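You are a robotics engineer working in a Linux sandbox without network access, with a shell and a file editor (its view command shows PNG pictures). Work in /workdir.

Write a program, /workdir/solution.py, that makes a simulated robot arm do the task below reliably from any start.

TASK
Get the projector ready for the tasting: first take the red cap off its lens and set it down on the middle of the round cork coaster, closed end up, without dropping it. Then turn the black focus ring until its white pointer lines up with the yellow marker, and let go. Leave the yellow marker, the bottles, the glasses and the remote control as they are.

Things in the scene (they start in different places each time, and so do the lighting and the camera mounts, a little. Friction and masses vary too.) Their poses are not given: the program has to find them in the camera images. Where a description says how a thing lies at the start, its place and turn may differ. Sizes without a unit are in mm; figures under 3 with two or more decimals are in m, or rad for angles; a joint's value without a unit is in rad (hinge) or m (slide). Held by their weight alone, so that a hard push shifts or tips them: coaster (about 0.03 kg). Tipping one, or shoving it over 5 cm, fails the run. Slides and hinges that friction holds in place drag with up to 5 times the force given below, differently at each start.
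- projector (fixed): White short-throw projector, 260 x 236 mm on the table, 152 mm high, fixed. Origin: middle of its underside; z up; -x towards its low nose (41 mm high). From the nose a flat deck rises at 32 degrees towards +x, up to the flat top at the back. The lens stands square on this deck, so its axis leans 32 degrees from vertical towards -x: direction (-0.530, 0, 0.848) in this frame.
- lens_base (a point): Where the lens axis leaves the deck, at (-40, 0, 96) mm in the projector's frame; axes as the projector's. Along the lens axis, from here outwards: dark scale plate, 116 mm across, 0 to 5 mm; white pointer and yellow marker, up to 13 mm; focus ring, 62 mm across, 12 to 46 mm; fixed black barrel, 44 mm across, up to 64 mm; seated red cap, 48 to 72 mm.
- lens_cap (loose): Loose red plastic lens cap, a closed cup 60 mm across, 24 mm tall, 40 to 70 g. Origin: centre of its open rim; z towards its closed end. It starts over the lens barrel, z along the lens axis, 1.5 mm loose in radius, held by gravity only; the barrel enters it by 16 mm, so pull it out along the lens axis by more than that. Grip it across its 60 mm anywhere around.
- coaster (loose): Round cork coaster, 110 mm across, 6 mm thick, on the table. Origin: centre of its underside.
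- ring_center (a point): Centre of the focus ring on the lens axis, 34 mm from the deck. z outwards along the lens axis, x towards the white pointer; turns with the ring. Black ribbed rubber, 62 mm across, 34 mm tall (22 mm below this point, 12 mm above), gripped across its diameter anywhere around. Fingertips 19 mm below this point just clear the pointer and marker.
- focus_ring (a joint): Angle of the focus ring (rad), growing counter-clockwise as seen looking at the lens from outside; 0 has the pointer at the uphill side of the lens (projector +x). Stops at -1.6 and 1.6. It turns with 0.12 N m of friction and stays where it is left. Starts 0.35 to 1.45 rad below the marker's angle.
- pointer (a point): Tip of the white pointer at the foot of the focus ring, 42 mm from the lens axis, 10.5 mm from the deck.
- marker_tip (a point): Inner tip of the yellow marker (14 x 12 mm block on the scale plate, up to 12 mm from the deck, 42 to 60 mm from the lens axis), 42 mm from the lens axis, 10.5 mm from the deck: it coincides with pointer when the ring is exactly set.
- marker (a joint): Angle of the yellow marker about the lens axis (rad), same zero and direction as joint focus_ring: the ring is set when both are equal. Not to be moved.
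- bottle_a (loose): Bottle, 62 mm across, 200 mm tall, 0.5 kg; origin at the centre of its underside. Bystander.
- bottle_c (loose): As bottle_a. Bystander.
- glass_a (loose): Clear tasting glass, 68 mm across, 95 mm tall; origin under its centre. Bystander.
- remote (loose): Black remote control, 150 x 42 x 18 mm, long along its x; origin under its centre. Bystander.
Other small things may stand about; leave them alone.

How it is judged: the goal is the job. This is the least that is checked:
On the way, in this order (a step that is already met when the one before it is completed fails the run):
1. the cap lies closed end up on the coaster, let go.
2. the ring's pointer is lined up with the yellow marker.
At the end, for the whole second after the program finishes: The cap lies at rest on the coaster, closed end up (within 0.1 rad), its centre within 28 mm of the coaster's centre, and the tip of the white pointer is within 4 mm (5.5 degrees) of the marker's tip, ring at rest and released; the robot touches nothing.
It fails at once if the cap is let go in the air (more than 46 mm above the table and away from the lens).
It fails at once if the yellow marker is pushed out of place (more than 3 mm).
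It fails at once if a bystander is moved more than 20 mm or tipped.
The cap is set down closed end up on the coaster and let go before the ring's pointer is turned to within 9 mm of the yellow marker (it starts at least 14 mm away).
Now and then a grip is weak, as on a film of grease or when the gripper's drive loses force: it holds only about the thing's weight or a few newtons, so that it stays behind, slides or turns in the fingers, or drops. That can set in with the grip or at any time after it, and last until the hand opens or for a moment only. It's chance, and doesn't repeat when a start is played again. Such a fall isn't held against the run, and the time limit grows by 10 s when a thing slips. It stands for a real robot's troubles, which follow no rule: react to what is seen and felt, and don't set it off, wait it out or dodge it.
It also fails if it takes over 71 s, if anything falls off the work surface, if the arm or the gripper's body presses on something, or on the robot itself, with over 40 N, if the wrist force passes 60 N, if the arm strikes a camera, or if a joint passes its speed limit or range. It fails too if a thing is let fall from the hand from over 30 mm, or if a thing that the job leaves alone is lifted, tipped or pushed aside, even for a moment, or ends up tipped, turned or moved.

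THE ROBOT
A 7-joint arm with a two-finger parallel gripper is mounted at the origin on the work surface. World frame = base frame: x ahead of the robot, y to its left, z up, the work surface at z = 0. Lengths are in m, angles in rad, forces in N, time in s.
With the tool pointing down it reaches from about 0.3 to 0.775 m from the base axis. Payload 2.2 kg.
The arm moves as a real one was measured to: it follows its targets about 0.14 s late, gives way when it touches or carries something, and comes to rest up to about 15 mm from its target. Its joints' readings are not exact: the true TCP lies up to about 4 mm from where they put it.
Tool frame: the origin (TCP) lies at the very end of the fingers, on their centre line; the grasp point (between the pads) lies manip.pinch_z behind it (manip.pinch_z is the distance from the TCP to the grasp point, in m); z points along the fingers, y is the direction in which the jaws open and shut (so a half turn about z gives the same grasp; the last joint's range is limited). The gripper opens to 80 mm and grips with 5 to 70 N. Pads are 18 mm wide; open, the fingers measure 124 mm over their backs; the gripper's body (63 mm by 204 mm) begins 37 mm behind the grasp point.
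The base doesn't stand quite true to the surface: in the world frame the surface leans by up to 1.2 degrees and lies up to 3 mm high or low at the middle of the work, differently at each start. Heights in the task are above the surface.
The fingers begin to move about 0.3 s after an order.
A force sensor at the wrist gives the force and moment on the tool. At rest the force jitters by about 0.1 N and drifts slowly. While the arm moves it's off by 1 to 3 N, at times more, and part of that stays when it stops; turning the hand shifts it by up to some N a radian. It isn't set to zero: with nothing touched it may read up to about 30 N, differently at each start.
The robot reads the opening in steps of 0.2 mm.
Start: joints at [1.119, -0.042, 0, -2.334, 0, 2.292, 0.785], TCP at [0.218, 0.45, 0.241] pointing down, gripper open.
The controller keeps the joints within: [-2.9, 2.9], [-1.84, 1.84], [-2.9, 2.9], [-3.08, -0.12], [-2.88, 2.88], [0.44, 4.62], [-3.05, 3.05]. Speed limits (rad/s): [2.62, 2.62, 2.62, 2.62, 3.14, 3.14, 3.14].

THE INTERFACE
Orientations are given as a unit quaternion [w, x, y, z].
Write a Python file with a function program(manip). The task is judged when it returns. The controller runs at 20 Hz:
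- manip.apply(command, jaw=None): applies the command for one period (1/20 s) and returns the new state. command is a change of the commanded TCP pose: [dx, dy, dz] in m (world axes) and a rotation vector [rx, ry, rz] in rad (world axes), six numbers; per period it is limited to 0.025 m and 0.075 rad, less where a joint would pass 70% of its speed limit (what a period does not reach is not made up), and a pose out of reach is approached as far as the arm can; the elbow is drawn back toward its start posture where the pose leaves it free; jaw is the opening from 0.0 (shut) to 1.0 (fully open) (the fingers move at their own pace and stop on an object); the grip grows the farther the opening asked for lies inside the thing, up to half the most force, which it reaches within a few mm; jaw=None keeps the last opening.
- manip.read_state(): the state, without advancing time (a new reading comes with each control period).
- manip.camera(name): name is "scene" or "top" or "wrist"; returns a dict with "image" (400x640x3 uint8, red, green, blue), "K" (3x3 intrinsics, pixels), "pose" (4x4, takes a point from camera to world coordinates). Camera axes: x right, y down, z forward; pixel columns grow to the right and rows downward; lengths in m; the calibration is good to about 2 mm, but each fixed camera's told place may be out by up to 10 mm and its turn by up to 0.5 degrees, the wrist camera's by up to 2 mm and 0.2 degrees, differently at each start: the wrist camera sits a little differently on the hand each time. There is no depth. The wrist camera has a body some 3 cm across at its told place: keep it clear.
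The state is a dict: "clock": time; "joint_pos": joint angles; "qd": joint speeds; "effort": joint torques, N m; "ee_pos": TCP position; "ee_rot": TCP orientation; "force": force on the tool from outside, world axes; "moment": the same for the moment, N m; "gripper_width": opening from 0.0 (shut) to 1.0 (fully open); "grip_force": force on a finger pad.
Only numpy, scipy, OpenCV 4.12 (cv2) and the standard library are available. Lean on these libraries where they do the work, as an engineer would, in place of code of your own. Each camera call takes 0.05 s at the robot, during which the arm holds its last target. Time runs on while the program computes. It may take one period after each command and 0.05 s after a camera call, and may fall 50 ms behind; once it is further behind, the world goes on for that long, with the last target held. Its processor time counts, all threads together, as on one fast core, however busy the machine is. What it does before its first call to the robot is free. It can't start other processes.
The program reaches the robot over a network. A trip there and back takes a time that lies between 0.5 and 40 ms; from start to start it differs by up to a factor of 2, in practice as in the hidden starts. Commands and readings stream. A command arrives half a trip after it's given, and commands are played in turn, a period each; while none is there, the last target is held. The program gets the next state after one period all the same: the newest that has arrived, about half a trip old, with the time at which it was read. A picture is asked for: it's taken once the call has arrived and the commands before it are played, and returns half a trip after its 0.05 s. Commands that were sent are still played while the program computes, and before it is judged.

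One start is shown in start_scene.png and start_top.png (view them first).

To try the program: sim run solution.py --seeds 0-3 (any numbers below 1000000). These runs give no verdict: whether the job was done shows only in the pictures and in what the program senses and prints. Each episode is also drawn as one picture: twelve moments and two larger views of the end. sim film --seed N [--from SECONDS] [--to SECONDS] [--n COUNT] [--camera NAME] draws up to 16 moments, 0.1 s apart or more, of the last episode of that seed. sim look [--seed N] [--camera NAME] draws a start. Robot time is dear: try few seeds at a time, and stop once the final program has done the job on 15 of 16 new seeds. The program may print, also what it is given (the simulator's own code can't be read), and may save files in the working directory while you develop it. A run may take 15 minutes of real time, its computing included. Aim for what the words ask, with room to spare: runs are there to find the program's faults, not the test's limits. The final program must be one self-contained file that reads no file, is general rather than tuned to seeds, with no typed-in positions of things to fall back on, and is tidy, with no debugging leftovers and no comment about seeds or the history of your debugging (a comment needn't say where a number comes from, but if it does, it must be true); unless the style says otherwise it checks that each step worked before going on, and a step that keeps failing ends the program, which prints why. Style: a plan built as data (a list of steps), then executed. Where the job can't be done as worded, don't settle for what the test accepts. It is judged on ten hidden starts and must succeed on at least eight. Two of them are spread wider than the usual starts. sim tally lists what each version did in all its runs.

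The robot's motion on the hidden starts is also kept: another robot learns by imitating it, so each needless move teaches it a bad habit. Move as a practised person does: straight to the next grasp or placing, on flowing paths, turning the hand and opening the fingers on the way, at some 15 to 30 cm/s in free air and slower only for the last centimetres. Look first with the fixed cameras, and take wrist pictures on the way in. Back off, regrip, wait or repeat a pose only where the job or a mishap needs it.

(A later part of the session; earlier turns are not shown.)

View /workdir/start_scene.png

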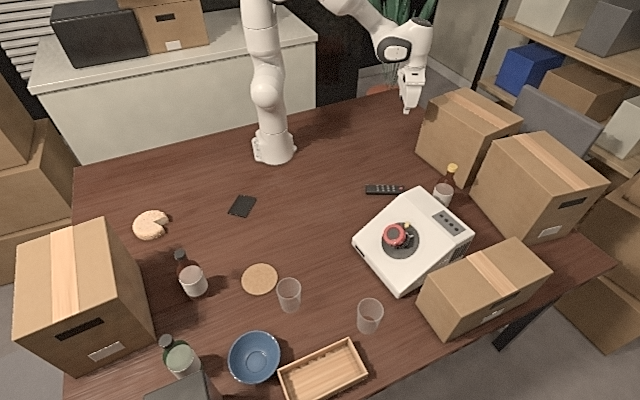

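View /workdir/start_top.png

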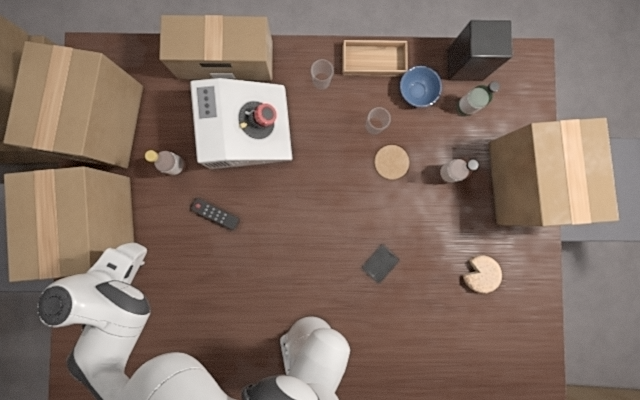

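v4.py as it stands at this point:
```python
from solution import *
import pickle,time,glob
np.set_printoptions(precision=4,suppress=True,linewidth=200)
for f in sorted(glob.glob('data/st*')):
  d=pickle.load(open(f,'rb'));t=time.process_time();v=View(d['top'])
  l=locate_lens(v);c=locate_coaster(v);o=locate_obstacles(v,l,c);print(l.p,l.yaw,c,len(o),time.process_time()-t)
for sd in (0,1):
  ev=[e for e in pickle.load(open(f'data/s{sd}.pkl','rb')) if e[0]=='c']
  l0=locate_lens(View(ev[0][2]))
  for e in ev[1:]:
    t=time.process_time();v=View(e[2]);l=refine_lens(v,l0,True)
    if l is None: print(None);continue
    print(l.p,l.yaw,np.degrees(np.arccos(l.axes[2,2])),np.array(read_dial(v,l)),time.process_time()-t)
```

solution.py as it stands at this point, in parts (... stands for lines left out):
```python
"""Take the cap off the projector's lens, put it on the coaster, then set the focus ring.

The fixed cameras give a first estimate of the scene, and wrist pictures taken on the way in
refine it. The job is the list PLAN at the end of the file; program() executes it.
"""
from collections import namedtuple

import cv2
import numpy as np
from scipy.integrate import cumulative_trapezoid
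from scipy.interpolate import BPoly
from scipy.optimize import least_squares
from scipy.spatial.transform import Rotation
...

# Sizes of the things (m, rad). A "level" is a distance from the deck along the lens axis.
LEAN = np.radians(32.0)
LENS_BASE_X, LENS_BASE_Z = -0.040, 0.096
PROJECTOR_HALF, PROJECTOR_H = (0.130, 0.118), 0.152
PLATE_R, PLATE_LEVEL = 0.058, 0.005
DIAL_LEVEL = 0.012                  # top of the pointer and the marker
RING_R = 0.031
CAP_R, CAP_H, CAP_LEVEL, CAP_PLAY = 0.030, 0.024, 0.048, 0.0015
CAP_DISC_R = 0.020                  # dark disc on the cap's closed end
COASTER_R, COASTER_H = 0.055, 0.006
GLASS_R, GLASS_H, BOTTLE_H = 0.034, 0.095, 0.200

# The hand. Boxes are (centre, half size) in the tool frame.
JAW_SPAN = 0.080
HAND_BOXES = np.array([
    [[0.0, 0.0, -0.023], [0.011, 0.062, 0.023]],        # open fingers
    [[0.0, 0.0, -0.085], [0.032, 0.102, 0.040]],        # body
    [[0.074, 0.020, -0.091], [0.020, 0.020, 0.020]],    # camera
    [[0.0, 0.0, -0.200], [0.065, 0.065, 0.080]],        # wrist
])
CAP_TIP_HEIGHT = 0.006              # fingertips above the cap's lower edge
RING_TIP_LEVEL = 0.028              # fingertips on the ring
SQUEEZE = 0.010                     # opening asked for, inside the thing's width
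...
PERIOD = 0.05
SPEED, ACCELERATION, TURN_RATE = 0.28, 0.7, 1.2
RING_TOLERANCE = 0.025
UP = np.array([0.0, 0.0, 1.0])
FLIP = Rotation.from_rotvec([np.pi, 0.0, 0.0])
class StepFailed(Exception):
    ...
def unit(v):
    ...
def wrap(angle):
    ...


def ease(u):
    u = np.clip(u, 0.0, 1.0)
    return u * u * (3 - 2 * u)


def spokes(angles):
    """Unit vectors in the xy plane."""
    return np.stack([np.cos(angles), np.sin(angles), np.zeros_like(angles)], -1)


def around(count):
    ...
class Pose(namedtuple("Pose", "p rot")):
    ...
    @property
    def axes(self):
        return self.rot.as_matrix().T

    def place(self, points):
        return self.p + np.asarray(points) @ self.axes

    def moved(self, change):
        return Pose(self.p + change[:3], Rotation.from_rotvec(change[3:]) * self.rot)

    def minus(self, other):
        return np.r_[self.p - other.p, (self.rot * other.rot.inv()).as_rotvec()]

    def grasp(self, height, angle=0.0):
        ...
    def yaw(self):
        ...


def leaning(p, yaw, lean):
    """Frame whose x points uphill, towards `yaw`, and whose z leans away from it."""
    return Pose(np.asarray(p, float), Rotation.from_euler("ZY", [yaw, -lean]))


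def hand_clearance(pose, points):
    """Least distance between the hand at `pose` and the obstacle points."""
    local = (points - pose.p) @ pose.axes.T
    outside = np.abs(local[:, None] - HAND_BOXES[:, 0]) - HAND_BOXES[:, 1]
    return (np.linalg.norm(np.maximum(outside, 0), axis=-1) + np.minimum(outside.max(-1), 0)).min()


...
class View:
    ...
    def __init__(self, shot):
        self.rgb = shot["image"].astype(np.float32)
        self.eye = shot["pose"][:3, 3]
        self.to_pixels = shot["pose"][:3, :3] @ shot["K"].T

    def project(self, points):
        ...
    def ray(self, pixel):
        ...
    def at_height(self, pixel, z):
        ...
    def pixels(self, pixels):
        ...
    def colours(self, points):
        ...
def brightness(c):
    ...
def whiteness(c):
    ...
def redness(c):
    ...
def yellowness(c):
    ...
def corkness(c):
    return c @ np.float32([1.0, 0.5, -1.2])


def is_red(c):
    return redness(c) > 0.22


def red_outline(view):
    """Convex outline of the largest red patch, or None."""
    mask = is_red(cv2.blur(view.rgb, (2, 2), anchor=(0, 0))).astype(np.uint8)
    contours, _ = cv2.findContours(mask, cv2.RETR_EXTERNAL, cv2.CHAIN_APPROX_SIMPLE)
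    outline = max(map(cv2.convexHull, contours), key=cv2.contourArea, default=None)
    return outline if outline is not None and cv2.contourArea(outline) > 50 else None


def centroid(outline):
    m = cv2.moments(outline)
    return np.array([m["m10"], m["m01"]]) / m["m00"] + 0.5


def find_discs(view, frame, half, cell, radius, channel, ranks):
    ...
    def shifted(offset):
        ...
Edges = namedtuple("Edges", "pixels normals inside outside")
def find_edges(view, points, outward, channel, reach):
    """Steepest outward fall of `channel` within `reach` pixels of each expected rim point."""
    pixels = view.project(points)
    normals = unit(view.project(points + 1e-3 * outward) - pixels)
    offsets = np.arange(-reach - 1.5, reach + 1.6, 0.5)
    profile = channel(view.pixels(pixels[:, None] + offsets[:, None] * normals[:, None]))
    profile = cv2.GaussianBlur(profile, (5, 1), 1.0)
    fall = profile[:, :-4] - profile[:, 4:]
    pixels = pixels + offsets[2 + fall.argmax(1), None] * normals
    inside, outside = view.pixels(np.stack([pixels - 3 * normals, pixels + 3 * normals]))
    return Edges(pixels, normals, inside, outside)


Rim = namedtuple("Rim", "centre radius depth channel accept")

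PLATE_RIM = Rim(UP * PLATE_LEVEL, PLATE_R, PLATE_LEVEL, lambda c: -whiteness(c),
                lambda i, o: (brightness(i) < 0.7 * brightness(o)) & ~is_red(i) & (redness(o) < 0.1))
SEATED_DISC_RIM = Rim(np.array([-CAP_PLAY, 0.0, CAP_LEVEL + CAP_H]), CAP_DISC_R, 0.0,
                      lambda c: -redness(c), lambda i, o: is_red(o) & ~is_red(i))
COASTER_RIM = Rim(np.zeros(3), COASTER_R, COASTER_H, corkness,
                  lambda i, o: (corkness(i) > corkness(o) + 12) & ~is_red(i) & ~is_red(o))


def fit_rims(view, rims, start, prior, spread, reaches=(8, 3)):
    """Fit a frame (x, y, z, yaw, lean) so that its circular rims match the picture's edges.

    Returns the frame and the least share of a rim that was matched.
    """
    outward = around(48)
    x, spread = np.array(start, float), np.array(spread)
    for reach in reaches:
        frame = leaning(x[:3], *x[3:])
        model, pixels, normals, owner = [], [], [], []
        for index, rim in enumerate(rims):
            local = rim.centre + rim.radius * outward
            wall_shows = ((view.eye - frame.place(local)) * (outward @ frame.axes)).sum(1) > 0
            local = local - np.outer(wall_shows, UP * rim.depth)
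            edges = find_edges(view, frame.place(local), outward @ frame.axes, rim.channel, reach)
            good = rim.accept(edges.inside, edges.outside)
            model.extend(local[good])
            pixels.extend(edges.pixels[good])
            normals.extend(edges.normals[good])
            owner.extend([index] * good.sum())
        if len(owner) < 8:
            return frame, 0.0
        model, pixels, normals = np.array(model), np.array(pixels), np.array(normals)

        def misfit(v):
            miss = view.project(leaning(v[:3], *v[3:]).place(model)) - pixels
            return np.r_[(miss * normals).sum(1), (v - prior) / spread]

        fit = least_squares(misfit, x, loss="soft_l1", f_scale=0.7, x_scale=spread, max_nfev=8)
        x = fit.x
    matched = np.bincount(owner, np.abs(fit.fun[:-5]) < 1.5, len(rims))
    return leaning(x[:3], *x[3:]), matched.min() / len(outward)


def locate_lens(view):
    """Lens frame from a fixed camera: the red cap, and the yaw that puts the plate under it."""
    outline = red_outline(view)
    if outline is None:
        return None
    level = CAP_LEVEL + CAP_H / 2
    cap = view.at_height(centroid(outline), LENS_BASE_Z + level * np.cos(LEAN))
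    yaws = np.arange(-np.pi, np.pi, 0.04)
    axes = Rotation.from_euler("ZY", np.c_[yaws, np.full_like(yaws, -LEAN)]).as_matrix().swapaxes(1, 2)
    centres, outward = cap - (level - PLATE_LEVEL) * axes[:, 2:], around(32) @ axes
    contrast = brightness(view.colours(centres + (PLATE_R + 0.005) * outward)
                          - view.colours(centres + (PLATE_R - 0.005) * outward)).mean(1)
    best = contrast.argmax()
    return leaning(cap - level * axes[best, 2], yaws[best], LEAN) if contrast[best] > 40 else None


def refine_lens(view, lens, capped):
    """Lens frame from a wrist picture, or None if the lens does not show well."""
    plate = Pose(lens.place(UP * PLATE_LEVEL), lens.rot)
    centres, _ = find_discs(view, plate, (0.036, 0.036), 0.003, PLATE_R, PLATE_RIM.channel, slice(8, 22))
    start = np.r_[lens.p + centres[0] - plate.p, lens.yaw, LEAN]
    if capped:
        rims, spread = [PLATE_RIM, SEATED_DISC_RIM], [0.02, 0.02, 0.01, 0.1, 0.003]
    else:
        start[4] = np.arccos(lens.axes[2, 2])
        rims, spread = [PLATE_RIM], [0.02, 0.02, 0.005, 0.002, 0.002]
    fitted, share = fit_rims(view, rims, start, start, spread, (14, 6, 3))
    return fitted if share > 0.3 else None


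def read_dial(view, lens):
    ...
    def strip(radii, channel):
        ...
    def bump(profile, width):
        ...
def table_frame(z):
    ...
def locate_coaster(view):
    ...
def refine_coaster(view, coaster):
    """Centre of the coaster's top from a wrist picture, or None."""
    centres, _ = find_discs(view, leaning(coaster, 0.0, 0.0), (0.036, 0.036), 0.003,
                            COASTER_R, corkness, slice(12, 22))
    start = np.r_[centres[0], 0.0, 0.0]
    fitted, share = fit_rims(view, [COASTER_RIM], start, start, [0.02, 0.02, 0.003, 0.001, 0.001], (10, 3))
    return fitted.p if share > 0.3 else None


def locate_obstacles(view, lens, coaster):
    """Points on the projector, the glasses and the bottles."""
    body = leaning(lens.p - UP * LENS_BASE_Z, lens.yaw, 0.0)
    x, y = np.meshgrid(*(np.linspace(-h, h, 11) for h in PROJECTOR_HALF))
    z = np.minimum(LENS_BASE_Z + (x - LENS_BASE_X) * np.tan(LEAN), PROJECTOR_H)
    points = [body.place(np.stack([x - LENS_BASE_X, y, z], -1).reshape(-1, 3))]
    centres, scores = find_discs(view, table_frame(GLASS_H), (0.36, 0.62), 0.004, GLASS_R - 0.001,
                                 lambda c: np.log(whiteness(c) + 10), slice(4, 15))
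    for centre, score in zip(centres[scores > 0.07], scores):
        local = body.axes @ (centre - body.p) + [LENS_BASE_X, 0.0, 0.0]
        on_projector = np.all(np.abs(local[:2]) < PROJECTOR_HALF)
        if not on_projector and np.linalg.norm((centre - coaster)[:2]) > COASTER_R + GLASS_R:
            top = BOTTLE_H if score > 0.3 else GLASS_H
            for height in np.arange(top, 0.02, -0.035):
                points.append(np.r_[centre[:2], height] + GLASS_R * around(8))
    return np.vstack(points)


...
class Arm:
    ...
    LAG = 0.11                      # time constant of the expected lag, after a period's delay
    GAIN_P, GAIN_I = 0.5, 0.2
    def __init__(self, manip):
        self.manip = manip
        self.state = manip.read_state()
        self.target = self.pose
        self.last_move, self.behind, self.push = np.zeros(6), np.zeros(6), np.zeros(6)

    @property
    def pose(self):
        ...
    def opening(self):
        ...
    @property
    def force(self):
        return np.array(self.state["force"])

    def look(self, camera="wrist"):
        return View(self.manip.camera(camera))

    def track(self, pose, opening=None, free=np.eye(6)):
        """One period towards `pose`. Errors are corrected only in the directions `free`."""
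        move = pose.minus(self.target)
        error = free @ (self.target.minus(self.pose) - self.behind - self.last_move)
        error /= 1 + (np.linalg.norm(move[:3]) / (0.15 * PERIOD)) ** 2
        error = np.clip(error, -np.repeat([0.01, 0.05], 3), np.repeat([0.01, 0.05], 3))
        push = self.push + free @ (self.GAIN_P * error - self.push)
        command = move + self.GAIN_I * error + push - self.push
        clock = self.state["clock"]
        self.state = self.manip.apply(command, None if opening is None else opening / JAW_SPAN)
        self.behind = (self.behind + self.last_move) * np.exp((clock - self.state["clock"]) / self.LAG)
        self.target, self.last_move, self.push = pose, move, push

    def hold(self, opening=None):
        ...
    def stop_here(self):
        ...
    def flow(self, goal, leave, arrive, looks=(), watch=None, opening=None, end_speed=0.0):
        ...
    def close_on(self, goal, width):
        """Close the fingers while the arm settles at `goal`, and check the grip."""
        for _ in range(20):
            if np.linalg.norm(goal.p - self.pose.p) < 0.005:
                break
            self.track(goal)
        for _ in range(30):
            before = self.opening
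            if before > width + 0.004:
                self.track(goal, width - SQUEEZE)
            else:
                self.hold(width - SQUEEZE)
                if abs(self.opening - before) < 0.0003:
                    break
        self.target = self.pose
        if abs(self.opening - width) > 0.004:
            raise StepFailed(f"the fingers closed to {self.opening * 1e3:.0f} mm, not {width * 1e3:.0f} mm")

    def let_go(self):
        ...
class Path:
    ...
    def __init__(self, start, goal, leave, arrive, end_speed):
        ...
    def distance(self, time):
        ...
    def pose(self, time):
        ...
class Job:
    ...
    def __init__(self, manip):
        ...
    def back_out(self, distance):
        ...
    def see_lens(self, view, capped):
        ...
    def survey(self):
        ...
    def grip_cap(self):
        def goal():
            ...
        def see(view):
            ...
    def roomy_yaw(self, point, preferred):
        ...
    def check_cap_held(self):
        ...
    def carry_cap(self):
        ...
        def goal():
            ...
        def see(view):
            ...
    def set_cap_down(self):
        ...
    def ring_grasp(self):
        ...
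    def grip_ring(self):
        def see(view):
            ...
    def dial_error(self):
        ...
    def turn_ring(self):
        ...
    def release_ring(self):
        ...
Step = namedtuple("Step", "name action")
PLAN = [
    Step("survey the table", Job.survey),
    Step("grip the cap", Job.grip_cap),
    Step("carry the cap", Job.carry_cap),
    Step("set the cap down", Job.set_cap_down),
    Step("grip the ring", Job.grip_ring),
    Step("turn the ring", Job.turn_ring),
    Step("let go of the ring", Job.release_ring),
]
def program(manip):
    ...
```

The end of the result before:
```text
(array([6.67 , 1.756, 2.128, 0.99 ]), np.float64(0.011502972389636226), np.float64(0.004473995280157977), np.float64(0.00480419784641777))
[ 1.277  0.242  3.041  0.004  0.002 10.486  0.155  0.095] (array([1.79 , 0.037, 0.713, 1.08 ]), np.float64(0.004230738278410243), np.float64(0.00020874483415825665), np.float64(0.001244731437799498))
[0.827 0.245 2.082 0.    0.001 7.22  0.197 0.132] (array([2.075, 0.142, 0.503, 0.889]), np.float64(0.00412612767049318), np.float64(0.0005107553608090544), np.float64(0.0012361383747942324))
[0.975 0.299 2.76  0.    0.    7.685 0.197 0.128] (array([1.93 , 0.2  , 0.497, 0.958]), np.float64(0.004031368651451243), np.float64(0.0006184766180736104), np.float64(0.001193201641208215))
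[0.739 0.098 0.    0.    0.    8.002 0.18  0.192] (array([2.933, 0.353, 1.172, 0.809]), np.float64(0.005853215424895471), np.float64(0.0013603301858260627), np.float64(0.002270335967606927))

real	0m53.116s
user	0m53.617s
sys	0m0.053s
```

```bash
cd /workdir; cp solution.py v1_solution.py; cat > edit.py <<'E'
s=open('v1_solution.py').read()
def sub(a,b):
    global s
    assert s.count(a)==1,a
    s=s.replace(a,b)
def cut(a,b,new):
    global s
    i=s.index(a);j=s.index(b,i) if b else len(s)
    s=s[:i]+new+s[j:]
sub("from collections import namedtuple","from collections import Counter, namedtuple")
sub("RING_R = 0.031\n","RING_R, BARREL_LEVEL = 0.031, 0.064\n")
sub("CAP_DISC_R = 0.020 ","CAP_DISC_R = 0.019 ")
cut("# The hand.","UP = np",'''# The hand, as spheres (x, y, z, radius) in the tool frame.
HAND = np.array(
    [[0.0, y, z, 0.011] for y in (-0.051, 0.051) for z in (-0.011, -0.033)]             # open fingers
    + [[0.0, y, z, 0.032] for y in np.linspace(-0.07, 0.07, 5) for z in (-0.078, -0.105)]   # body
    + [[x, y, -0.056, 0.010] for x in (-0.02, 0.02) for y in (-0.092, 0.0, 0.092)]      # its lower edge
    + [[0.074, 0.020, -0.091, 0.022]]                                                   # camera
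    + [[0.0, 0.0, z, 0.055] for z in (-0.16, -0.22, -0.28)])                            # wrist
JAW_SPAN = 0.080
SQUEEZE = 0.010                     # opening asked for, inside the thing's width
CAP_TIP_DEPTH = 0.004               # fingertips beyond the middle of the cap
RING_TIP_LEVEL = 0.028              # fingertips on the ring
HAND_LEANS = (-0.70, 0.87)          # most that the hand may lean near the table: camera low, camera high

# The arm.
PERIOD = 0.05
SHOULDER, WRIST_BACK = np.array([0.0, 0.0, 0.333]), 0.219
WRIST_REACH = (0.31, 0.79)          # distance of the wrist from the shoulder
MID_TWIST = np.pi / 4               # hand's yaw less its bearing, with the last joint at zero
SPEED, ACCELERATION, TURN_RATE = 0.28, 0.7, 1.2

# What counts as done.
CAP_TOLERANCE, RING_TOLERANCE = 0.012, 0.03
ATTEMPTS = 4

''')
sub("def spokes(",'''def shift_by(vector):
    return np.r_[vector, 0.0, 0.0, 0.0]


def spokes(''')
cut("    def moved(","    def minus",'''    def local(self, points):
        return (points - self.p) @ self.axes.T

    def moved(self, change):
        return Pose(self.p + change[:3], Rotation.from_rotvec(change[3:]) * self.rot)

''')
cut("def hand_clearance","# ------",'''def swing_and_twist(hand):
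    """The hand's tilt (x, y of a rotation vector) and its yaw, counted within the last joint's range."""
    back = -hand.axes[2]
    swing = unit(np.cross(UP, back)) * np.arccos(np.clip(back[2], -1, 1))
    yaw = Pose(hand.p, Rotation.from_rotvec(-swing) * hand.rot).yaw
    middle = np.arctan2(hand.p[1], hand.p[0]) + MID_TWIST
    return np.r_[swing[:2], middle + wrap(yaw - middle)]


def projector_distance(lens, points):
    """Distance of the points from the projector and its bare lens (less than true off the corners)."""
    body = leaning(lens.p, lens.yaw, 0.0).local(points) + [LENS_BASE_X, 0.0, LENS_BASE_Z]
    on_lens = lens.local(points)
    case = np.maximum.reduce([(np.abs(body[..., :2]) - PROJECTOR_HALF).max(-1),
                              body[..., 2] - PROJECTOR_H, on_lens[..., 2]])
    barrel = np.maximum(np.linalg.norm(on_lens[..., :2], axis=-1) - RING_R,
                        np.abs(on_lens[..., 2]) - BARREL_LEVEL)
    return np.minimum(case, barrel)


Cap = namedtuple("Cap", "centre axis")      # the axis points to the closed end


''')
sub('''        self.to_pixels =''','''        self.rot = Rotation.from_matrix(shot["pose"][:3, :3])
        self.to_pixels =''')
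cut("def red_outline","def centroid",'''def red_mask(view):
    return is_red(cv2.GaussianBlur(view.rgb, (3, 3), 0.7)).astype(np.uint8)


def outlines(mask):
    """Convex outlines of the patches in a mask, largest first."""
    contours, _ = cv2.findContours(mask, cv2.RETR_EXTERNAL, cv2.CHAIN_APPROX_SIMPLE)
    hulls = [cv2.convexHull(c) for c in contours if len(c) > 5]
    return sorted((h for h in hulls if cv2.contourArea(h) > 50), key=cv2.contourArea, reverse=True)


''')
sub('/ m["m00"] + 0.5','/ m["m00"]')
sub("CAP_LEVEL + CAP_H]), CAP_DISC_R, 0.0,\n                      lambda c: -redness(c),","CAP_LEVEL + CAP_H + 0.0007]), CAP_DISC_R, 0.0,\n                      lambda c: c[..., 1] - c[..., 0],")
sub("Rim(UP * PLATE_LEVEL, PLATE_R,","Rim(UP * PLATE_LEVEL, PLATE_R - 0.0002,")
cut("def locate_lens","def refine_lens",'''def locate_lens(view):
    """Lens frame from a fixed camera: a red patch, and the yaw that puts the dark plate under it."""
    level = CAP_LEVEL + CAP_H / 2
    yaws = np.arange(-np.pi, np.pi, 0.04)
    axes = Rotation.from_euler("ZY", np.c_[yaws, np.full_like(yaws, -LEAN)]).as_matrix().swapaxes(1, 2)
    for outline in outlines(red_mask(view))[:4]:
        cap = view.at_height(centroid(outline), LENS_BASE_Z + level * np.cos(LEAN))
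        centres, outward = cap - (level - PLATE_LEVEL) * axes[:, 2:], around(32) @ axes
        contrast = brightness(view.colours(centres + (PLATE_R + 0.005) * outward)
                              - view.colours(centres + (PLATE_R - 0.005) * outward)).mean(1)
        best = contrast.argmax()
        if contrast[best] > 40:
            return leaning(cap - level * axes[best, 2], yaws[best], LEAN)
    return None


''')
sub('''    start = np.r_[lens.p + centres[0] - plate.p, lens.yaw, LEAN]
    if capped:
        rims, spread = [PLATE_RIM, SEATED_DISC_RIM], [0.02, 0.02, 0.01, 0.1, 0.003]
    else:
        start[4] = np.arccos(lens.axes[2, 2])
        rims, spread = [PLATE_RIM], [0.02, 0.02, 0.005, 0.002, 0.002]
    fitted, share = fit_rims(view, rims, start, start, spread, (14, 6, 3))
''','''    start = np.r_[lens.p + centres[0] - plate.p, lens.yaw, np.arccos(lens.axes[2, 2])]
    if capped:
        rims, spread = [PLATE_RIM, SEATED_DISC_RIM], [0.02, 0.02, 0.01, 0.1, 0.003]
    else:
        rims, spread = [PLATE_RIM], [0.02, 0.02, 0.005, 0.002, 0.002]
    fitted, share = fit_rims(view, rims, start, spread, (14, 6, 3))
''')
sub("rims, start, prior, spread, reaches=(8, 3)):","rims, start, spread, reaches):")
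sub("(v - prior)","(v - start)")
sub("    Returns the frame and the least share","    `spread` says how far each value may stray from `start`; `reaches` are the search widths of\n    the passes. Returns the frame and the least share")
sub("[COASTER_RIM], start, start,","[COASTER_RIM], start,")
cut("def locate_obstacles",None,'''def locate_uprights(view, lens, coaster):
    """Places (x, y) of the glasses and bottles, which show as pale discs from above."""
    centres, scores = find_discs(view, table_frame(GLASS_H), (0.36, 0.62), 0.004, GLASS_R - 0.001,
                                 lambda c: np.log(whiteness(c) + 10), slice(4, 15))
    centres = centres[scores > 0.07] * [1, 1, 0]
    apart = np.linalg.norm(centres - coaster, axis=1) > COASTER_R + GLASS_R
    return centres[apart & (projector_distance(lens, centres) > 0.01), :2]


def spot_cap(view, lens):
    """Rough centre of a cap that lies anywhere: where its line of sight nears the table or projector."""
    for outline in outlines(red_mask(view)):
        middle = centroid(outline)
        ray = view.ray(middle)
        depths = np.arange(0.05, 1.8, 0.004)
        points = view.eye + depths[:, None] * ray
        first = np.argmax(np.minimum(points[:, 2], projector_distance(lens, points)) < CAP_H / 2)
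        radius = depths[first] * max(np.linalg.norm(view.ray(p) - ray) for p in outline[:, 0])
        if 0.6 < radius / CAP_R < 1.5 and np.linalg.norm(points[first, :2]) < 0.9:
            return points[first]
    return None


def fit_cap(view, guesses):
    """The cap whose outline and dark disc best match a wrist picture, or None."""
    mask = red_mask(view)
    bodies = outlines(mask)
    if not bodies:
        return None
    body = cv2.fillConvexPoly(np.zeros_like(mask), bodies[0], 1)
    holes = outlines(cv2.morphologyEx(body & (1 - mask), cv2.MORPH_OPEN, np.ones((5, 5), np.uint8)))
    seen = bodies[:1] + [h for h in holes[:1] if cv2.contourArea(h) > 0.06 * cv2.contourArea(bodies[0])]

    # Shapes are compared by their extent in many directions, except where the picture cuts them off.
    ring = around(32)
    extents, whole = [], []
    for outline in seen:
        corners = outline[:, 0]
        spans = corners @ ring[:, :2].T
        farthest = corners[spans.argmax(0)]
        extents.append(spans.max(0) + 0.3)
        whole.append(np.all((farthest > 2) & (farthest < np.array(mask.shape[::-1]) - 3), axis=1))
    if whole[0].sum() < 10:
        return None
    wall = (CAP_R - 0.0004) * ring
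    shapes = [np.vstack([wall + UP * CAP_H / 2, wall - UP * CAP_H / 2]),
              CAP_DISC_R * ring + UP * (CAP_H / 2 + 0.0007)]

    def misfit(x, rot):
        frame = Pose(x[:3], rot * Rotation.from_rotvec([x[3], x[4], 0.0]))
        return np.concatenate([((view.project(frame.place(shape)) @ ring[:, :2].T).max(0) - extent)[use]
                               for shape, extent, use in zip(shapes, extents, whole)])

    found, least = None, 2.0
    for guess in guesses:
        rot = Rotation.align_vectors([guess.axis], [UP])[0]
        fit = least_squares(misfit, np.r_[guess.centre, 0.0, 0.0], args=(rot,), loss="soft_l1",
                            x_scale=[0.01, 0.01, 0.01, 0.3, 0.3], max_nfev=20)
        cap = Cap(fit.x[:3], (rot * Rotation.from_rotvec([*fit.x[3:], 0.0])).apply(UP))
        facing = cap.axis @ unit(view.eye - cap.centre)
        if (facing > 0 if len(seen) == 2 else facing < 0.35) and np.abs(fit.fun).mean() < least:
            found, least = cap, np.abs(fit.fun).mean()
    print('cap',found and (found.centre.round(4),found.axis.round(2)),len(seen),round(least,2))#DBG
    return found


# ---------------------------------------------------------------------------- motion

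class Path:
    """A straight exit, a curve and a straight entry, timed within the speed limits.

    The hand turns during the curve.
    """

    def __init__(self, start, goal, leave, arrive, end_speed):
        a, b = start.p + leave, goal.p + arrive
        handle = max(0.33 * np.linalg.norm(b - a), 0.005)
        curve = BPoly(np.array([a, a + handle * unit(leave), b + handle * unit(arrive), b])[:, None], [0, 1])
        coarse = np.vstack([start.p, curve(np.linspace(0, 1, 200)), goal.p])
        along = np.r_[0, np.cumsum(np.linalg.norm(np.diff(coarse, axis=0), axis=1))]
        self.length = along[-1]
        s = np.linspace(0, self.length, 200)
        points = np.stack([np.interp(s, along, c) for c in coarse.T], -1)
        first, last = swing_and_twist(start), swing_and_twist(goal)
        angles = first + np.outer(ease((s - along[1]) / (along[-2] - along[1])), last - first)
        self.table = np.c_[s, points, angles]

        bend = np.linalg.norm(np.gradient(np.gradient(points, s, axis=0), s, axis=0), axis=1)
        turn = np.linalg.norm(np.gradient(angles, s, axis=0), axis=1)
        limit = np.minimum.reduce([np.sqrt(1.3 * ACCELERATION / (bend + 1e-6)), TURN_RATE / (turn + 1e-6),
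                                   np.minimum(SPEED, 0.04 + 2.5 * (self.length - s)), 0.06 + 3.0 * s])
        limit[0], limit[-1] = 0.02, max(end_speed, 0.02)
        speed = np.sqrt((limit ** 2 + 2 * ACCELERATION * np.abs(s[:, None] - s)).min(1))
        self.times = cumulative_trapezoid(1 / speed, s, initial=0)
        self.duration = self.times[-1]

    def at(self, time):
        """Distance gone and pose."""
        gone, x, y, z, tilt_x, tilt_y, yaw = (np.interp(time, self.times, c) for c in self.table.T)
        rot = Rotation.from_rotvec([tilt_x, tilt_y, 0.0]) * Rotation.from_rotvec(UP * yaw) * FLIP
        return gone, Pose(np.array([x, y, z]), rot)


class Arm:
    """Follows reference poses, correcting the sag and friction of the arm from its readings.

    The error is taken against a lagging copy of the reference, so the arm's delay is not fought.
    Each constant has three values for position and three for orientation.
    """

    LAG, FREQUENCY = np.repeat([0.18, 0.14], 3), np.repeat([7.5, 20.0], 3)
    GAIN_P, GAIN_I, GAIN_D = np.repeat([0.8, 0.5], 3), np.repeat([0.22, 0.22], 3), np.repeat([1.5, 0.0], 3)
    ERROR_LIMIT = np.repeat([0.01, 0.05], 3)
    BUMP_FORCE = 25.0

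    def __init__(self, manip):
        self.manip = manip
        self.state = manip.read_state()
        self.target = self.pose
        self.move, self.behind, self.pace, self.error, self.push = np.zeros((5, 6))

    @property
    def pose(self):
        return Pose(np.array(self.state["ee_pos"]), Rotation.from_quat(np.roll(self.state["ee_rot"], -1)))

    @property
    def opening(self):
        return self.state["gripper_width"] * JAW_SPAN

    @property
    def force(self):
        return np.array(self.state["force"])

    def look(self, camera="wrist"):
        return View(self.manip.camera(camera))

    def track(self, pose, opening=None, free=np.eye(6)):
        """One period towards `pose`. Errors are corrected only in the directions `free`."""
        move = pose.minus(self.target)
        error = self.target.minus(self.pose) - self.behind
        error /= 1 + (np.linalg.norm(move[:3]) / (0.13 * PERIOD)) ** 2
        error = np.clip(error, -self.ERROR_LIMIT, self.ERROR_LIMIT)
        push = self.GAIN_P * error + self.GAIN_D * (error - self.error)
        command = move + free @ (self.GAIN_I * error + push - self.push)
        clock = self.state["clock"]
        self.state = self.manip.apply(command, None if opening is None else opening / JAW_SPAN)

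        elapsed = max(self.state["clock"] - clock, 0.0)
        count = max(round(elapsed / PERIOD), 1)
        dt = elapsed / count
        pull = dt * self.FREQUENCY ** 2
        for _ in range(count):
            self.pace = (self.pace + pull * self.behind) / (1 + pull * self.LAG)
            self.behind = self.behind - dt * self.pace
        self.behind = self.behind + move
        self.target, self.move, self.error, self.push = pose, move, error, push

    def hold(self, opening=None):
        """One period without moving the command, for when the hand touches something."""
        self.track(self.target, opening, np.zeros((6, 6)))

    def anchor(self):
        """Make the pose that the hand has come to the new reference."""
        self.target = self.pose
        self.move, self.behind, self.pace, self.error, self.push = np.zeros((5, 6))

    def stop_here(self):
        """Take back the motion that the arm has not yet carried out."""
        self.track(self.pose, free=np.zeros((6, 6)))
        self.anchor()

    def brake(self):
        while np.linalg.norm(self.move * [1, 1, 1, 0.2, 0.2, 0.2]) > 0.001:
            self.track(self.target.moved(0.6 * self.move))

    def guard(self, rest_force):
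        if np.linalg.norm(self.force - rest_force) > self.BUMP_FORCE:
            self.stop_here()
            raise StepFailed("the hand ran into something")

    def glide(self, goal):
        """A short straight move."""
        start, change, rest_force = self.target, goal.minus(self.target), self.force
        distance, angle = np.linalg.norm(change.reshape(2, 3), axis=1)
        duration = max(np.sqrt(6 * distance / ACCELERATION), 1.5 * distance / SPEED, 1.5 * angle / TURN_RATE)
        count = int(duration / PERIOD) + 1
        for k in range(count):
            self.track(start.moved(change * ease((k + 1) / count)))
            self.guard(rest_force)

    def flow(self, goal, leave, arrive, looks=(), watch=None, end_speed=0.0):
        """Move to goal() in one sweep: out along `leave`, in against `arrive`.

        `looks` holds (distance, function): a wrist picture is taken that far along the path
        (negative: before its end) and handed to the function, which may change goal().
        `watch` is called in every period.
        """
        planned = goal()
        path = Path(self.target, planned, leave, arrive, end_speed)
        looks = sorted(((d if d > 0 else path.length + d, see) for d, see in looks), key=lambda look: look[0])
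        shift, shift_rate, rest_force, time = np.zeros(6), np.zeros(6), self.force, 0.0
        while time < path.duration:
            time += PERIOD
            shift_rate += 0.12 * (goal().minus(planned) - shift) - 0.6 * shift_rate
            shift += shift_rate
            gone, pose = path.at(time)
            self.track(pose.moved(shift))
            self.guard(rest_force)
            if watch:
                watch()
            if looks and gone >= looks[0][0]:
                looks.pop(0)[1](self.look())

    def close_on(self, goal, width):
        """Close the fingers while the arm settles at `goal`, and check the grip."""
        for _ in range(20):
            if np.linalg.norm(goal.p - self.pose.p) < 0.009:
                break
            self.track(goal)
        else:
            raise StepFailed("the hand did not get to the grasp")
        for _ in range(30):
            before = self.opening
            if before > width + 0.006:
                self.track(goal, width - SQUEEZE)
            else:
                self.hold(width - SQUEEZE)
                if abs(self.opening - before) < 0.0006:
                    break
        print('closed',(goal.axes@(self.pose.p-goal.p)*1e3).round(1),round(self.opening*1e3,1),round(self.state['grip_force'],1))#DBG
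        self.anchor()
        if abs(self.opening - width) > 0.004:
            raise StepFailed(f"the fingers closed to {self.opening * 1e3:.0f} mm, not {width * 1e3:.0f} mm")

    def let_go(self, enough=JAW_SPAN - 0.004):
        """Open the fingers, and return once they are `enough` apart."""
        for _ in range(30):
            self.hold(JAW_SPAN)
            if self.opening > enough:
                self.anchor()
                return
        raise StepFailed("the fingers did not open")


# ---------------------------------------------------------------------------- the job

ON_LENS, ASTRAY, LYING, HELD, PLACED = "on the lens", "astray", "lying", "held", "placed"


class Job:
    """What is known of the scene, and the steps that act on it."""

    def __init__(self, manip):
        self.arm = Arm(manip)
        self.home = self.arm.pose
        self.lens = self.coaster = self.uprights = None
        self.dial = None            # angles of the pointer and the marker
        self.cap = None             # the cap where it lies
        self.held = None            # the cap in the tool frame
        self.cap_is = ON_LENS

    # Room for the hand

    def room(self, hand):
        """Margin of a hand pose to the things on the table and to the arm's reach."""
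        centres = hand.place(HAND[:, :3])
        beside = np.linalg.norm(centres[:, None, :2] - self.uprights, axis=-1).min(1, initial=1.0) - GLASS_R
        free = np.minimum(np.maximum(beside, centres[:, 2] - BOTTLE_H), projector_distance(self.lens, centres))
        reach = np.linalg.norm(hand.place(-UP * WRIST_BACK) - SHOULDER)
        twist = wrap(hand.yaw - np.arctan2(hand.p[1], hand.p[0]) - MID_TWIST)
        return min((free - HAND[:, 3]).min(), reach - WRIST_REACH[0], WRIST_REACH[1] - reach,
                   0.1 * (2.7 - abs(twist)))

    def choose(self, options, hand_for):
        """The option whose hand pose leaves room and needs the least turning."""
        hands = [hand_for(option) for option in options]
        now = swing_and_twist(self.arm.target)
        room = np.array([self.room(hand) for hand in hands])
        turn = np.array([np.linalg.norm(swing_and_twist(hand) - now) for hand in hands])
        best = np.argmax(np.minimum(room, 0.03) - 0.005 * turn)
        print('room',room[best].round(3),turn[best].round(2))#DBG
        if room[best] < -0.004:
            raise StepFailed("there is no room for the hand")
        return options[best]

    def any_yaw(self):
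        return self.arm.target.yaw + np.arange(24) * np.pi / 12

    def back_out(self, distance):
        return -distance * self.arm.target.axes[2]

    def retreat(self, distance):
        self.arm.glide(self.arm.target.moved(shift_by(self.back_out(distance))))

    # Looking

    def survey(self):
        for camera in ("top", "scene"):
            view = self.arm.look(camera)
            self.lens = self.lens or locate_lens(view)
            self.coaster = locate_coaster(view) if self.coaster is None else self.coaster
            if self.lens is not None and self.coaster is not None:
                self.uprights = locate_uprights(view if camera == "top" else self.arm.look("top"),
                                                self.lens, self.coaster)
                print('survey',self.lens.p.round(3),round(self.lens.yaw,2),self.coaster)#DBG
                return
        raise StepFailed("the capped lens and the coaster were not both found")

    def see_lens(self, view, capped):
        lens = refine_lens(view, self.lens, capped)
        print('lens',lens and (lens.p.round(4),round(float(lens.yaw),3),round(float(np.degrees(np.arccos(lens.axes[2,2]))),1),np.round(read_dial(view, lens) or 0,3)))#DBG
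        if lens is not None:
            self.lens = lens
            self.dial = read_dial(view, lens) or self.dial
        return lens is not None

    def lens_looks(self, capped, far, near):
        """Two wrist pictures on the way in, of which at least one must show the lens."""
        seen = []

        def see(view):
            seen.append(self.see_lens(view, capped))
            if seen == [False, False]:
                raise StepFailed("the wrist camera did not find the lens")

        return [(-far, see), (-near, see)]

    def see_coaster(self, view):
        found = refine_coaster(view, self.coaster)
        print('coaster',found)#DBG
        self.coaster = self.coaster if found is None else found

    def cap_is_on_coaster(self, cap):
        offset = cap.centre - self.coaster - UP * CAP_H / 2
        return cap.axis[2] > np.cos(0.12) and np.linalg.norm(offset) < CAP_TOLERANCE

    def spot_resting_cap(self):
        """Rough place of the cap, once two pictures agree on it."""
        for camera in ("wrist", "top", "scene"):
            last = None
            for _ in range(12):
                spot = spot_cap(self.arm.look(camera), self.lens)
                if spot is None:
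                    break
                if last is not None and np.linalg.norm(spot - last) < 0.003:
                    return spot
                last = spot
                for _ in range(3):
                    self.arm.track(self.arm.target)
        return None

    def find_cap(self):
        """After a mishap: see where the cap is and how it lies."""
        arm = self.arm
        arm.let_go()
        if self.cap is not None and np.linalg.norm(arm.target.p - self.cap.centre) < 0.04:
            self.retreat(0.06)
        if self.see_lens(arm.look(), capped=True):
            self.cap_is = ON_LENS
            return
        spot = self.spot_resting_cap()
        if spot is None:
            arm.flow(lambda: self.home, UP * max(0.25 - arm.target.p[2], 0.005), UP * 0.005)
            spot = self.spot_resting_cap()
        if spot is None:
            raise StepFailed("no camera sees the cap")
        print('spot',spot)#DBG

        def hover(yaw):
            return leaning(spot + UP * 0.11, yaw, 0.0).grasp(0.0)

        above = hover(self.choose(self.any_yaw(), hover))
        arm.flow(lambda: above, UP * max(0.12 - arm.target.p[2], 0.005), UP * 0.005)
        view = arm.look()
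        if self.see_lens(view, capped=True):
            self.cap_is = ON_LENS
            return
        axes = np.vstack([UP, -UP, around(6), unit(around(3) + UP)])
        cap = fit_cap(view, [Cap(spot, axis) for axis in axes])
        if cap is None:
            raise StepFailed("the wrist camera did not make out how the cap lies")
        if np.linalg.norm(cap.centre - self.coaster) < COASTER_R + CAP_R:
            self.see_coaster(view)
        self.cap, self.cap_is = cap, PLACED if self.cap_is_on_coaster(cap) else LYING

    # The cap

    def grip_cap(self):
        lying, self.cap_is = self.cap_is == LYING, ASTRAY
        goal = self.reach_lying_cap() if lying else self.reach_seated_cap()
        self.arm.close_on(goal, 2 * CAP_R)
        self.held = Cap(goal.local(self.cap.centre), goal.axes @ self.cap.axis)
        self.cap_is = HELD

    def reach_seated_cap(self):
        def goal():
            return self.lens.grasp(CAP_LEVEL + CAP_H / 2 - CAP_TIP_DEPTH)

        way = goal().p - self.arm.target.p
        far = np.linalg.norm(way) > 0.2
        leave = 0.002 * unit(unit(way) + (0.6 * UP if far else 0.0))
        looks = self.lens_looks(True, 0.12, 0.06)
        self.arm.flow(goal, leave, 0.03 * self.lens.axes[2], looks if far else ())
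        self.cap = Cap(self.lens.place(UP * (CAP_LEVEL + CAP_H / 2)), self.lens.axes[2])
        return goal()

    def reach_lying_cap(self):
        """Grip across the diameter, leaning as far towards the closed end as the table allows."""
        axis = self.cap.axis
        lean, uphill = np.arccos(axis[2]), np.arctan2(-axis[1], -axis[0])
        if lean < 0.25:
            options = [(yaw, 0.0) for yaw in self.any_yaw()]
        elif lean > np.pi - 0.25:
            options = [(yaw, HAND_LEANS[1]) for yaw in self.any_yaw()]
        else:
            options = [(uphill, min(lean, HAND_LEANS[1])), (uphill + np.pi, max(-lean, HAND_LEANS[0]))]

        def hand_for(option):
            frame = leaning(self.cap.centre, *option)
            return frame.grasp(-CAP_TIP_DEPTH * abs(frame.axes[2] @ axis))

        def see(view):
            cap = fit_cap(view, [self.cap])
            if cap is None or np.linalg.norm(cap.centre - self.cap.centre) > 0.015:
                raise StepFailed("the cap is not where it was seen")
            self.cap = cap

        option = self.choose(options, hand_for)
        arrive = -0.05 * hand_for(option).axes[2]
        self.arm.flow(lambda: hand_for(option), 0.002 * unit(hand_for(option).p + arrive - self.arm.target.p),
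                      arrive, [(-0.045, see)])
        return hand_for(option)

    def check_cap_held(self):
        if self.arm.opening < 2 * CAP_R - 0.8 * SQUEEZE:
            self.cap_is = ASTRAY
            raise StepFailed("the cap slipped out of the fingers")

    def see_held_cap(self, view):
        """Measure how the cap sits in the fingers, for it may have slid or turned."""
        hand = Pose(view.eye, view.rot)
        hand = Pose(hand.place(self.hand_in_camera.p), view.rot * self.hand_in_camera.rot)
        cap = fit_cap(view, [Cap(hand.place(self.held.centre), self.held.axis @ hand.axes)])
        if cap is not None and np.linalg.norm(hand.local(cap.centre)) < 0.035:
            self.held = Cap(hand.local(cap.centre), hand.axes @ cap.axis)
            print('held',self.held.centre.round(4),self.held.axis.round(2))#DBG

    def placing_pose(self, yaw, gap):
        """Hand pose that holds the cap `gap` above the middle of the coaster, closed end up.

        A cap that is too far over for the hand to right it in one go is stood on its side.
        """
        lean = np.arctan2(self.held.axis[0], -self.held.axis[2])
        if abs(lean - np.clip(lean, *HAND_LEANS)) > 0.4:
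            lean -= np.sign(lean) * np.pi / 2
        hand = leaning(self.coaster, yaw, np.clip(lean, *HAND_LEANS)).grasp(0.0)
        upright = min(abs((self.held.axis @ hand.axes)[2]), 1.0)
        height = CAP_H / 2 * upright + CAP_R * np.sqrt(1 - upright ** 2) + gap
        return hand.moved(shift_by(UP * height - self.held.centre @ hand.axes))

    def carry_cap(self):
        yaw = self.choose(self.any_yaw(), lambda yaw: self.placing_pose(yaw, 0.0))
        off_table = self.arm.target.p[2] < GLASS_H
        leave = UP * (0.11 - self.arm.target.p[2]) if off_table else self.back_out(0.032)
        self.arm.flow(lambda: self.placing_pose(yaw, 0.007), leave, UP * 0.07,
                      [(-0.13, self.see_held_cap), (-0.075, self.see_coaster)], self.check_cap_held, 0.03)

    def set_cap_down(self):
        """Lower the cap until the coaster is felt, and let go."""
        arm = self.arm
        forces, floor = [arm.force[2]], arm.target.p[2] - 0.025
        while arm.force[2] - np.median(forces) < 2.0:
            if arm.target.p[2] < floor:
                raise StepFailed("the cap did not touch the coaster")
            forces.append(arm.force[2])
            arm.track(arm.target.moved(shift_by(-UP * 0.025 * PERIOD)))
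            self.check_cap_held()
        print('touch',(arm.pose.p-self.coaster).round(4))#DBG
        arm.stop_here()
        self.cap = Cap(arm.pose.place(self.held.centre), self.held.axis @ arm.pose.axes)
        self.cap_is = ASTRAY
        arm.let_go(2 * CAP_R + 0.004)

    def see_placed_cap(self, view):
        self.see_coaster(view)
        cap = fit_cap(view, [self.cap])
        if cap is None or not self.cap_is_on_coaster(cap):
            raise StepFailed("the cap is not closed end up on the middle of the coaster")
        self.cap_is = PLACED

    # The ring

    def ring_grasp(self):
        """Grip from which the hand swings evenly about the uphill side, with the pointer in view."""
        angle = 0.0
        if self.dial is not None:
            pointer, marker = self.dial
            angle = np.clip((pointer - marker) / 2, pointer - 0.5, pointer + 0.5)
        return self.lens.grasp(RING_TIP_LEVEL, angle)

    def reach_ring(self):
        looks = self.lens_looks(False, 0.11, 0.055)
        if self.cap_is != PLACED:
            looks.append((0.075, self.see_placed_cap))
        if np.linalg.norm(self.lens.local(self.arm.target.p)[:2]) > 0.02:
            leave = self.back_out(np.clip(0.08 - self.arm.target.p[2], 0.005, 0.07))
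            self.arm.flow(self.ring_grasp, leave, 0.045 * self.lens.axes[2], looks)
        else:
            self.arm.let_go()
            self.arm.glide(self.ring_grasp())

    def grip_ring(self):
        self.arm.close_on(self.ring_grasp(), 2 * RING_R)

    def see_dial(self, view):
        """Angle by which the pointer is short of the marker."""
        dial = read_dial(view, self.lens)
        print('dial',np.round(dial or 0,3))#DBG
        if dial is None:
            raise StepFailed("the pointer and the marker were not both seen")
        self.dial = dial
        return dial[1] - dial[0]

    def turn_ring(self):
        """Turn about the lens axis, watching that the pointer keeps up with the hand."""
        arm, axis = self.arm, np.r_[0.0, 0.0, 0.0, self.lens.axes[2]]
        first, start = arm.look(), arm.target
        planned = goal = self.see_dial(first)
        angle = rate = 0.0
        checkpoints, settling = [c for c in (0.4, planned - 0.15) if 0.2 < c <= planned - 0.15], 0
        for _ in range(120):
            left = goal - angle
            wanted = np.sign(left) * min(TURN_RATE, np.sqrt(4.0 * abs(left)), abs(left) / PERIOD)
            rate += np.clip(wanted - rate, -4.0 * PERIOD, 4.0 * PERIOD)
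            angle += rate * PERIOD
            arm.track(start.moved(axis * angle), free=np.outer(axis, axis))
            settling = settling + 1 if abs(goal - angle) < 1e-3 else 0
            if settling > 4 or (checkpoints and angle > checkpoints[0]):
                view = arm.look()
                short = self.see_dial(view)
                if settling and abs(short) < RING_TOLERANCE:
                    return
                goal = (view.rot * first.rot.inv()).as_rotvec() @ axis[3:] + short
                if abs(goal - planned) > 0.22:
                    break
                checkpoints, settling = [c for c in checkpoints if c > angle + 0.2], 0
        raise StepFailed("the ring did not follow the hand")

    def release_ring(self):
        self.arm.let_go(2 * RING_R + 0.004)
        self.retreat(0.07)
        if abs(self.see_dial(self.arm.look())) > 1.5 * RING_TOLERANCE:
            raise StepFailed("the pointer is off the marker")


# A step runs only while the cap's state is among `when`. If it fails, the plan goes back to `retry_from`.
Step = namedtuple("Step", "name action when retry_from")

PLAN = [
    Step("survey the table", Job.survey, (ON_LENS,), "survey the table"),
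    Step("find the cap", Job.find_cap, (ASTRAY,), "find the cap"),
    Step("grip the cap", Job.grip_cap, (ON_LENS, LYING), "find the cap"),
    Step("carry the cap to the coaster", Job.carry_cap, (HELD,), "find the cap"),
    Step("set the cap down", Job.set_cap_down, (HELD,), "find the cap"),
    Step("check the cap and reach for the ring", Job.reach_ring, (ASTRAY, PLACED), "find the cap"),
    Step("grip the ring", Job.grip_ring, (PLACED,), "check the cap and reach for the ring"),
    Step("turn the ring", Job.turn_ring, (PLACED,), "check the cap and reach for the ring"),
    Step("let go of the ring", Job.release_ring, (PLACED,), "check the cap and reach for the ring"),
]


def program(manip):
    job, failures, index = Job(manip), Counter(), 0
    names = [step.name for step in PLAN]
    while index < len(PLAN):
        step = PLAN[index]
        index += 1
        if job.cap_is not in step.when:
            continue
        try:
            step.action(job)
            print('--',step.name,round(job.arm.state['clock'],2))#DBG
        except StepFailed as why:
            job.arm.brake()
            failures[step.name] += 1
            if failures[step.name] == ATTEMPTS:
                print(f"Stopped: '{step.name}' failed {ATTEMPTS} times: {why}.")
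                return
            print(f"'{step.name}' failed at {job.arm.state['clock']:.1f} s: {why}.")
            index = names.index(step.retry_from)
    pointer, marker = job.dial
    print(f"Done: the cap is on the coaster, the pointer {np.degrees(abs(marker - pointer)):.1f} degrees from the marker.")
''')
# hand pose of a wrist view
sub('''        hand = Pose(view.eye, view.rot)
        hand = Pose(hand.place(self.hand_in_camera.p), view.rot * self.hand_in_camera.rot)
''','''        hand = self.arm.hand_in(view)
''')
sub('''        self.target = self.pose
        self.move, self.behind, self.pace, self.error, self.push = np.zeros((5, 6))

    @property''','''        self.anchor()
        camera = self.look().pose
        self.hand_in_camera = Pose(camera.local(self.pose.p), camera.rot.inv() * self.pose.rot)

    @property''')
sub('''    def track(self''','''    def hand_in(self, view):
        """Pose of the hand at the moment of a wrist picture."""
        return Pose(view.pose.place(self.hand_in_camera.p), view.pose.rot * self.hand_in_camera.rot)

    def track(self''')
sub('self.rot = Rotation.from_matrix(shot["pose"][:3, :3])','self.pose = Pose(self.eye, Rotation.from_matrix(shot["pose"][:3, :3]))')
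sub("view.rot * first.rot.inv()","view.pose.rot * first.pose.rot.inv()")
open('solution.py','w').write(s)
E
python3 edit.py; cat > v6.py <<'E'
from solution import *
import pickle,time,glob
np.set_printoptions(precision=4,suppress=True,linewidth=200)
for f in sorted(glob.glob('data/st*')):
  d=pickle.load(open(f,'rb'));t=time.process_time();v=View(d['top']);v2=View(d['scene'])
  l=locate_lens(v);c=locate_coaster(v);o=locate_uprights(v,l,c);l2=locate_lens(v2);print(l.p,l2.p,c,locate_coaster(v2),len(o),np.linalg.norm(o-c[:2],axis=1).min(),spot_cap(v2,l))
for sd in (0,1):
  ev=[e for e in pickle.load(open(f'data/s{sd}.pkl','rb')) if e[0]=='c']
  l0=locate_lens(View(ev[0][2]))
  for e in ev[1:3]:
    v=View(e[2]);l0=l=refine_lens(v,l0,True);print(l.p,l.yaw,np.degrees(np.arccos(l.axes[2,2])))
  fit_cap(v,[Cap(spot_cap(v,l),UP)]);print(l.place(UP*.06),l.axes[2])
  for e in ev[6:8]:
    v=View(e[2]);l=refine_lens(v,l0,False);print(l.p,refine_lens(v,l0,True))
  for e in ev[3:6]:
    v=View(e[2]);t=time.process_time()
    h=v.pose.rot*Rotation.from_matrix(np.array([-0.0003,-0.9403,-0.3404,1.,-0.0001,-0.0006,0.0005,-0.3404,0.9403]).reshape(3,3)).inv()
    H=Pose(v.eye-h.apply([.0735,.0199,-.0914]),h)
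    c=fit_cap(v,[Cap(H.place([0,0,-.004 if e is not ev[5] else .04]),-H.axes[2])]);print(c and (H.local(c.centre),H.axes@c.axis),time.process_time()-t)
E
python3 v6.py
```

```text
[0.5039 0.1199 0.096 ] [0.5081 0.1192 0.096 ] [ 0.4   -0.224  0.006] [ 0.408 -0.22   0.006] 26 0.2531402773167479 [0.524  0.0812 0.1596]
[0.5008 0.19   0.096 ] [0.5212 0.1676 0.096 ] [ 0.468 -0.192  0.006] [ 0.484 -0.212  0.006] 15 0.13254433220624715 [0.5351 0.1388 0.1471]
[0.6061 0.1586 0.096 ] [0.5913 0.1641 0.096 ] [ 0.408 -0.232  0.006] [ 0.404 -0.224  0.006] 21 0.17031735084835015 [0.5966 0.1238 0.1618]
[0.6008 0.1639 0.096 ] [0.5795 0.1685 0.096 ] [ 0.42  -0.188  0.006] [ 0.4   -0.184  0.006] 23 0.1624315240339756 [0.5864 0.1283 0.161 ]
[0.5892 0.1181 0.096 ] [0.5887 0.1149 0.096 ] [ 0.472 -0.26   0.006] [ 0.48  -0.272  0.006] 25 0.14187318280774558 [0.5824 0.0793 0.162 ]
[0.6314 0.0469 0.096 ] [0.6246 0.0446 0.096 ] [ 0.472 -0.204  0.006] [ 0.46  -0.208  0.006] 16 0.1409113196304683 [0.6279 0.0075 0.1613]
[0.5434 0.0577 0.096 ] [0.547 0.059 0.096] [ 0.448 -0.288  0.006] [ 0.456 -0.288  0.006] 16 0.15681836627130133 [0.5601 0.0216 0.1595]
[0.4577 0.2184 0.096 ] [0.4475 0.2335 0.096 ] [ 0.42  -0.168  0.006] [ 0.408 -0.16   0.006] 23 0.25712253887981107 [0.451  0.19   0.1668]
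[0.5372 0.1883 0.096 ] [0.5227 0.1862 0.096 ] [ 0.348 -0.288  0.006] [ 0.332 -0.284  0.006] 24 0.24166091947189142 [0.5338 0.1468 0.1594]
[0.4886 0.0365 0.096 ] [0.5038 0.0348 0.096 ] [ 0.312 -0.296  0.006] [ 0.328 -0.292  0.006] 20 0.2269096736589254 [ 0.5155 -0.0052  0.1664]
[ 0.5398 -0.0036  0.096 ] [0.5413 0.0043 0.096 ] [ 0.376 -0.228  0.006] [ 0.38  -0.22   0.006] 13 0.2641514716975849 [ 0.5399 -0.0292  0.1745]
[0.4259 0.1938 0.096 ] [0.4235 0.1847 0.096 ] [ 0.392 -0.2    0.006] [ 0.396 -0.208  0.006] 17 0.27191175038971743 [0.4413 0.1468 0.159 ]
[0.5936 0.1603 0.1014] 1.4979305369028397 31.84412221136266
[0.5941 0.159  0.1042] 1.4975407708957817 31.153735494139116
cap (array([0.5917, 0.1276, 0.1548]), array([-0.05, -0.58,  0.81])) 2 0.56
[0.5918 0.128  0.1555] [-0.0379 -0.5159  0.8558]
[0.5927 0.1615 0.1006] None
[0.5926 0.1607 0.1006] None
cap (array([ 0.4356, -0.1604,  0.1775]), array([0.03, 0.01, 1.  ])) 2 0.93
(array([ 0.0052,  0.0013, -0.0127]), array([ 0.0788,  0.0033, -0.9969])) 0.016217784999999818
cap (array([ 0.4172, -0.1778,  0.1431]), array([0.04, 0.05, 1.  ])) 2 0.95
(array([ 0.0052,  0.0013, -0.0127]), array([ 0.0801,  0.0059, -0.9968])) 0.012887912000000057
cap (array([ 0.4192, -0.1901,  0.0204]), array([0.01, 0.01, 1.  ])) 2 0.68
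(array([ 0.0013, -0.0083,  0.0244]), array([ 0.0243,  0.0063, -0.9997])) 0.013846562999999978
[0.5129 0.1769 0.0938] 1.9763292281944769 32.050159398687576
[0.5134 0.1762 0.0971] 1.9999225204193345 30.93770954437558
cap (array([0.5264, 0.1476, 0.149 ]), array([ 0.24, -0.53,  0.81])) 2 0.6
[0.5262 0.1481 0.1486] [ 0.2139 -0.4675  0.8577]
[0.5114 0.1777 0.095 ] None
[0.5116 0.1769 0.0946] None
cap None 2 2.0
None 0.014049835999999871
cap (array([ 0.4629, -0.1868,  0.1335]), array([ 0.07, -0.07,  1.  ])) 2 1.28
(array([ 0.003 , -0.0006, -0.0125]), array([ 0.0982,  0.013 , -0.9951])) 0.014701137999999947
cap None 2 2.0
None 0.01292743599999957
```

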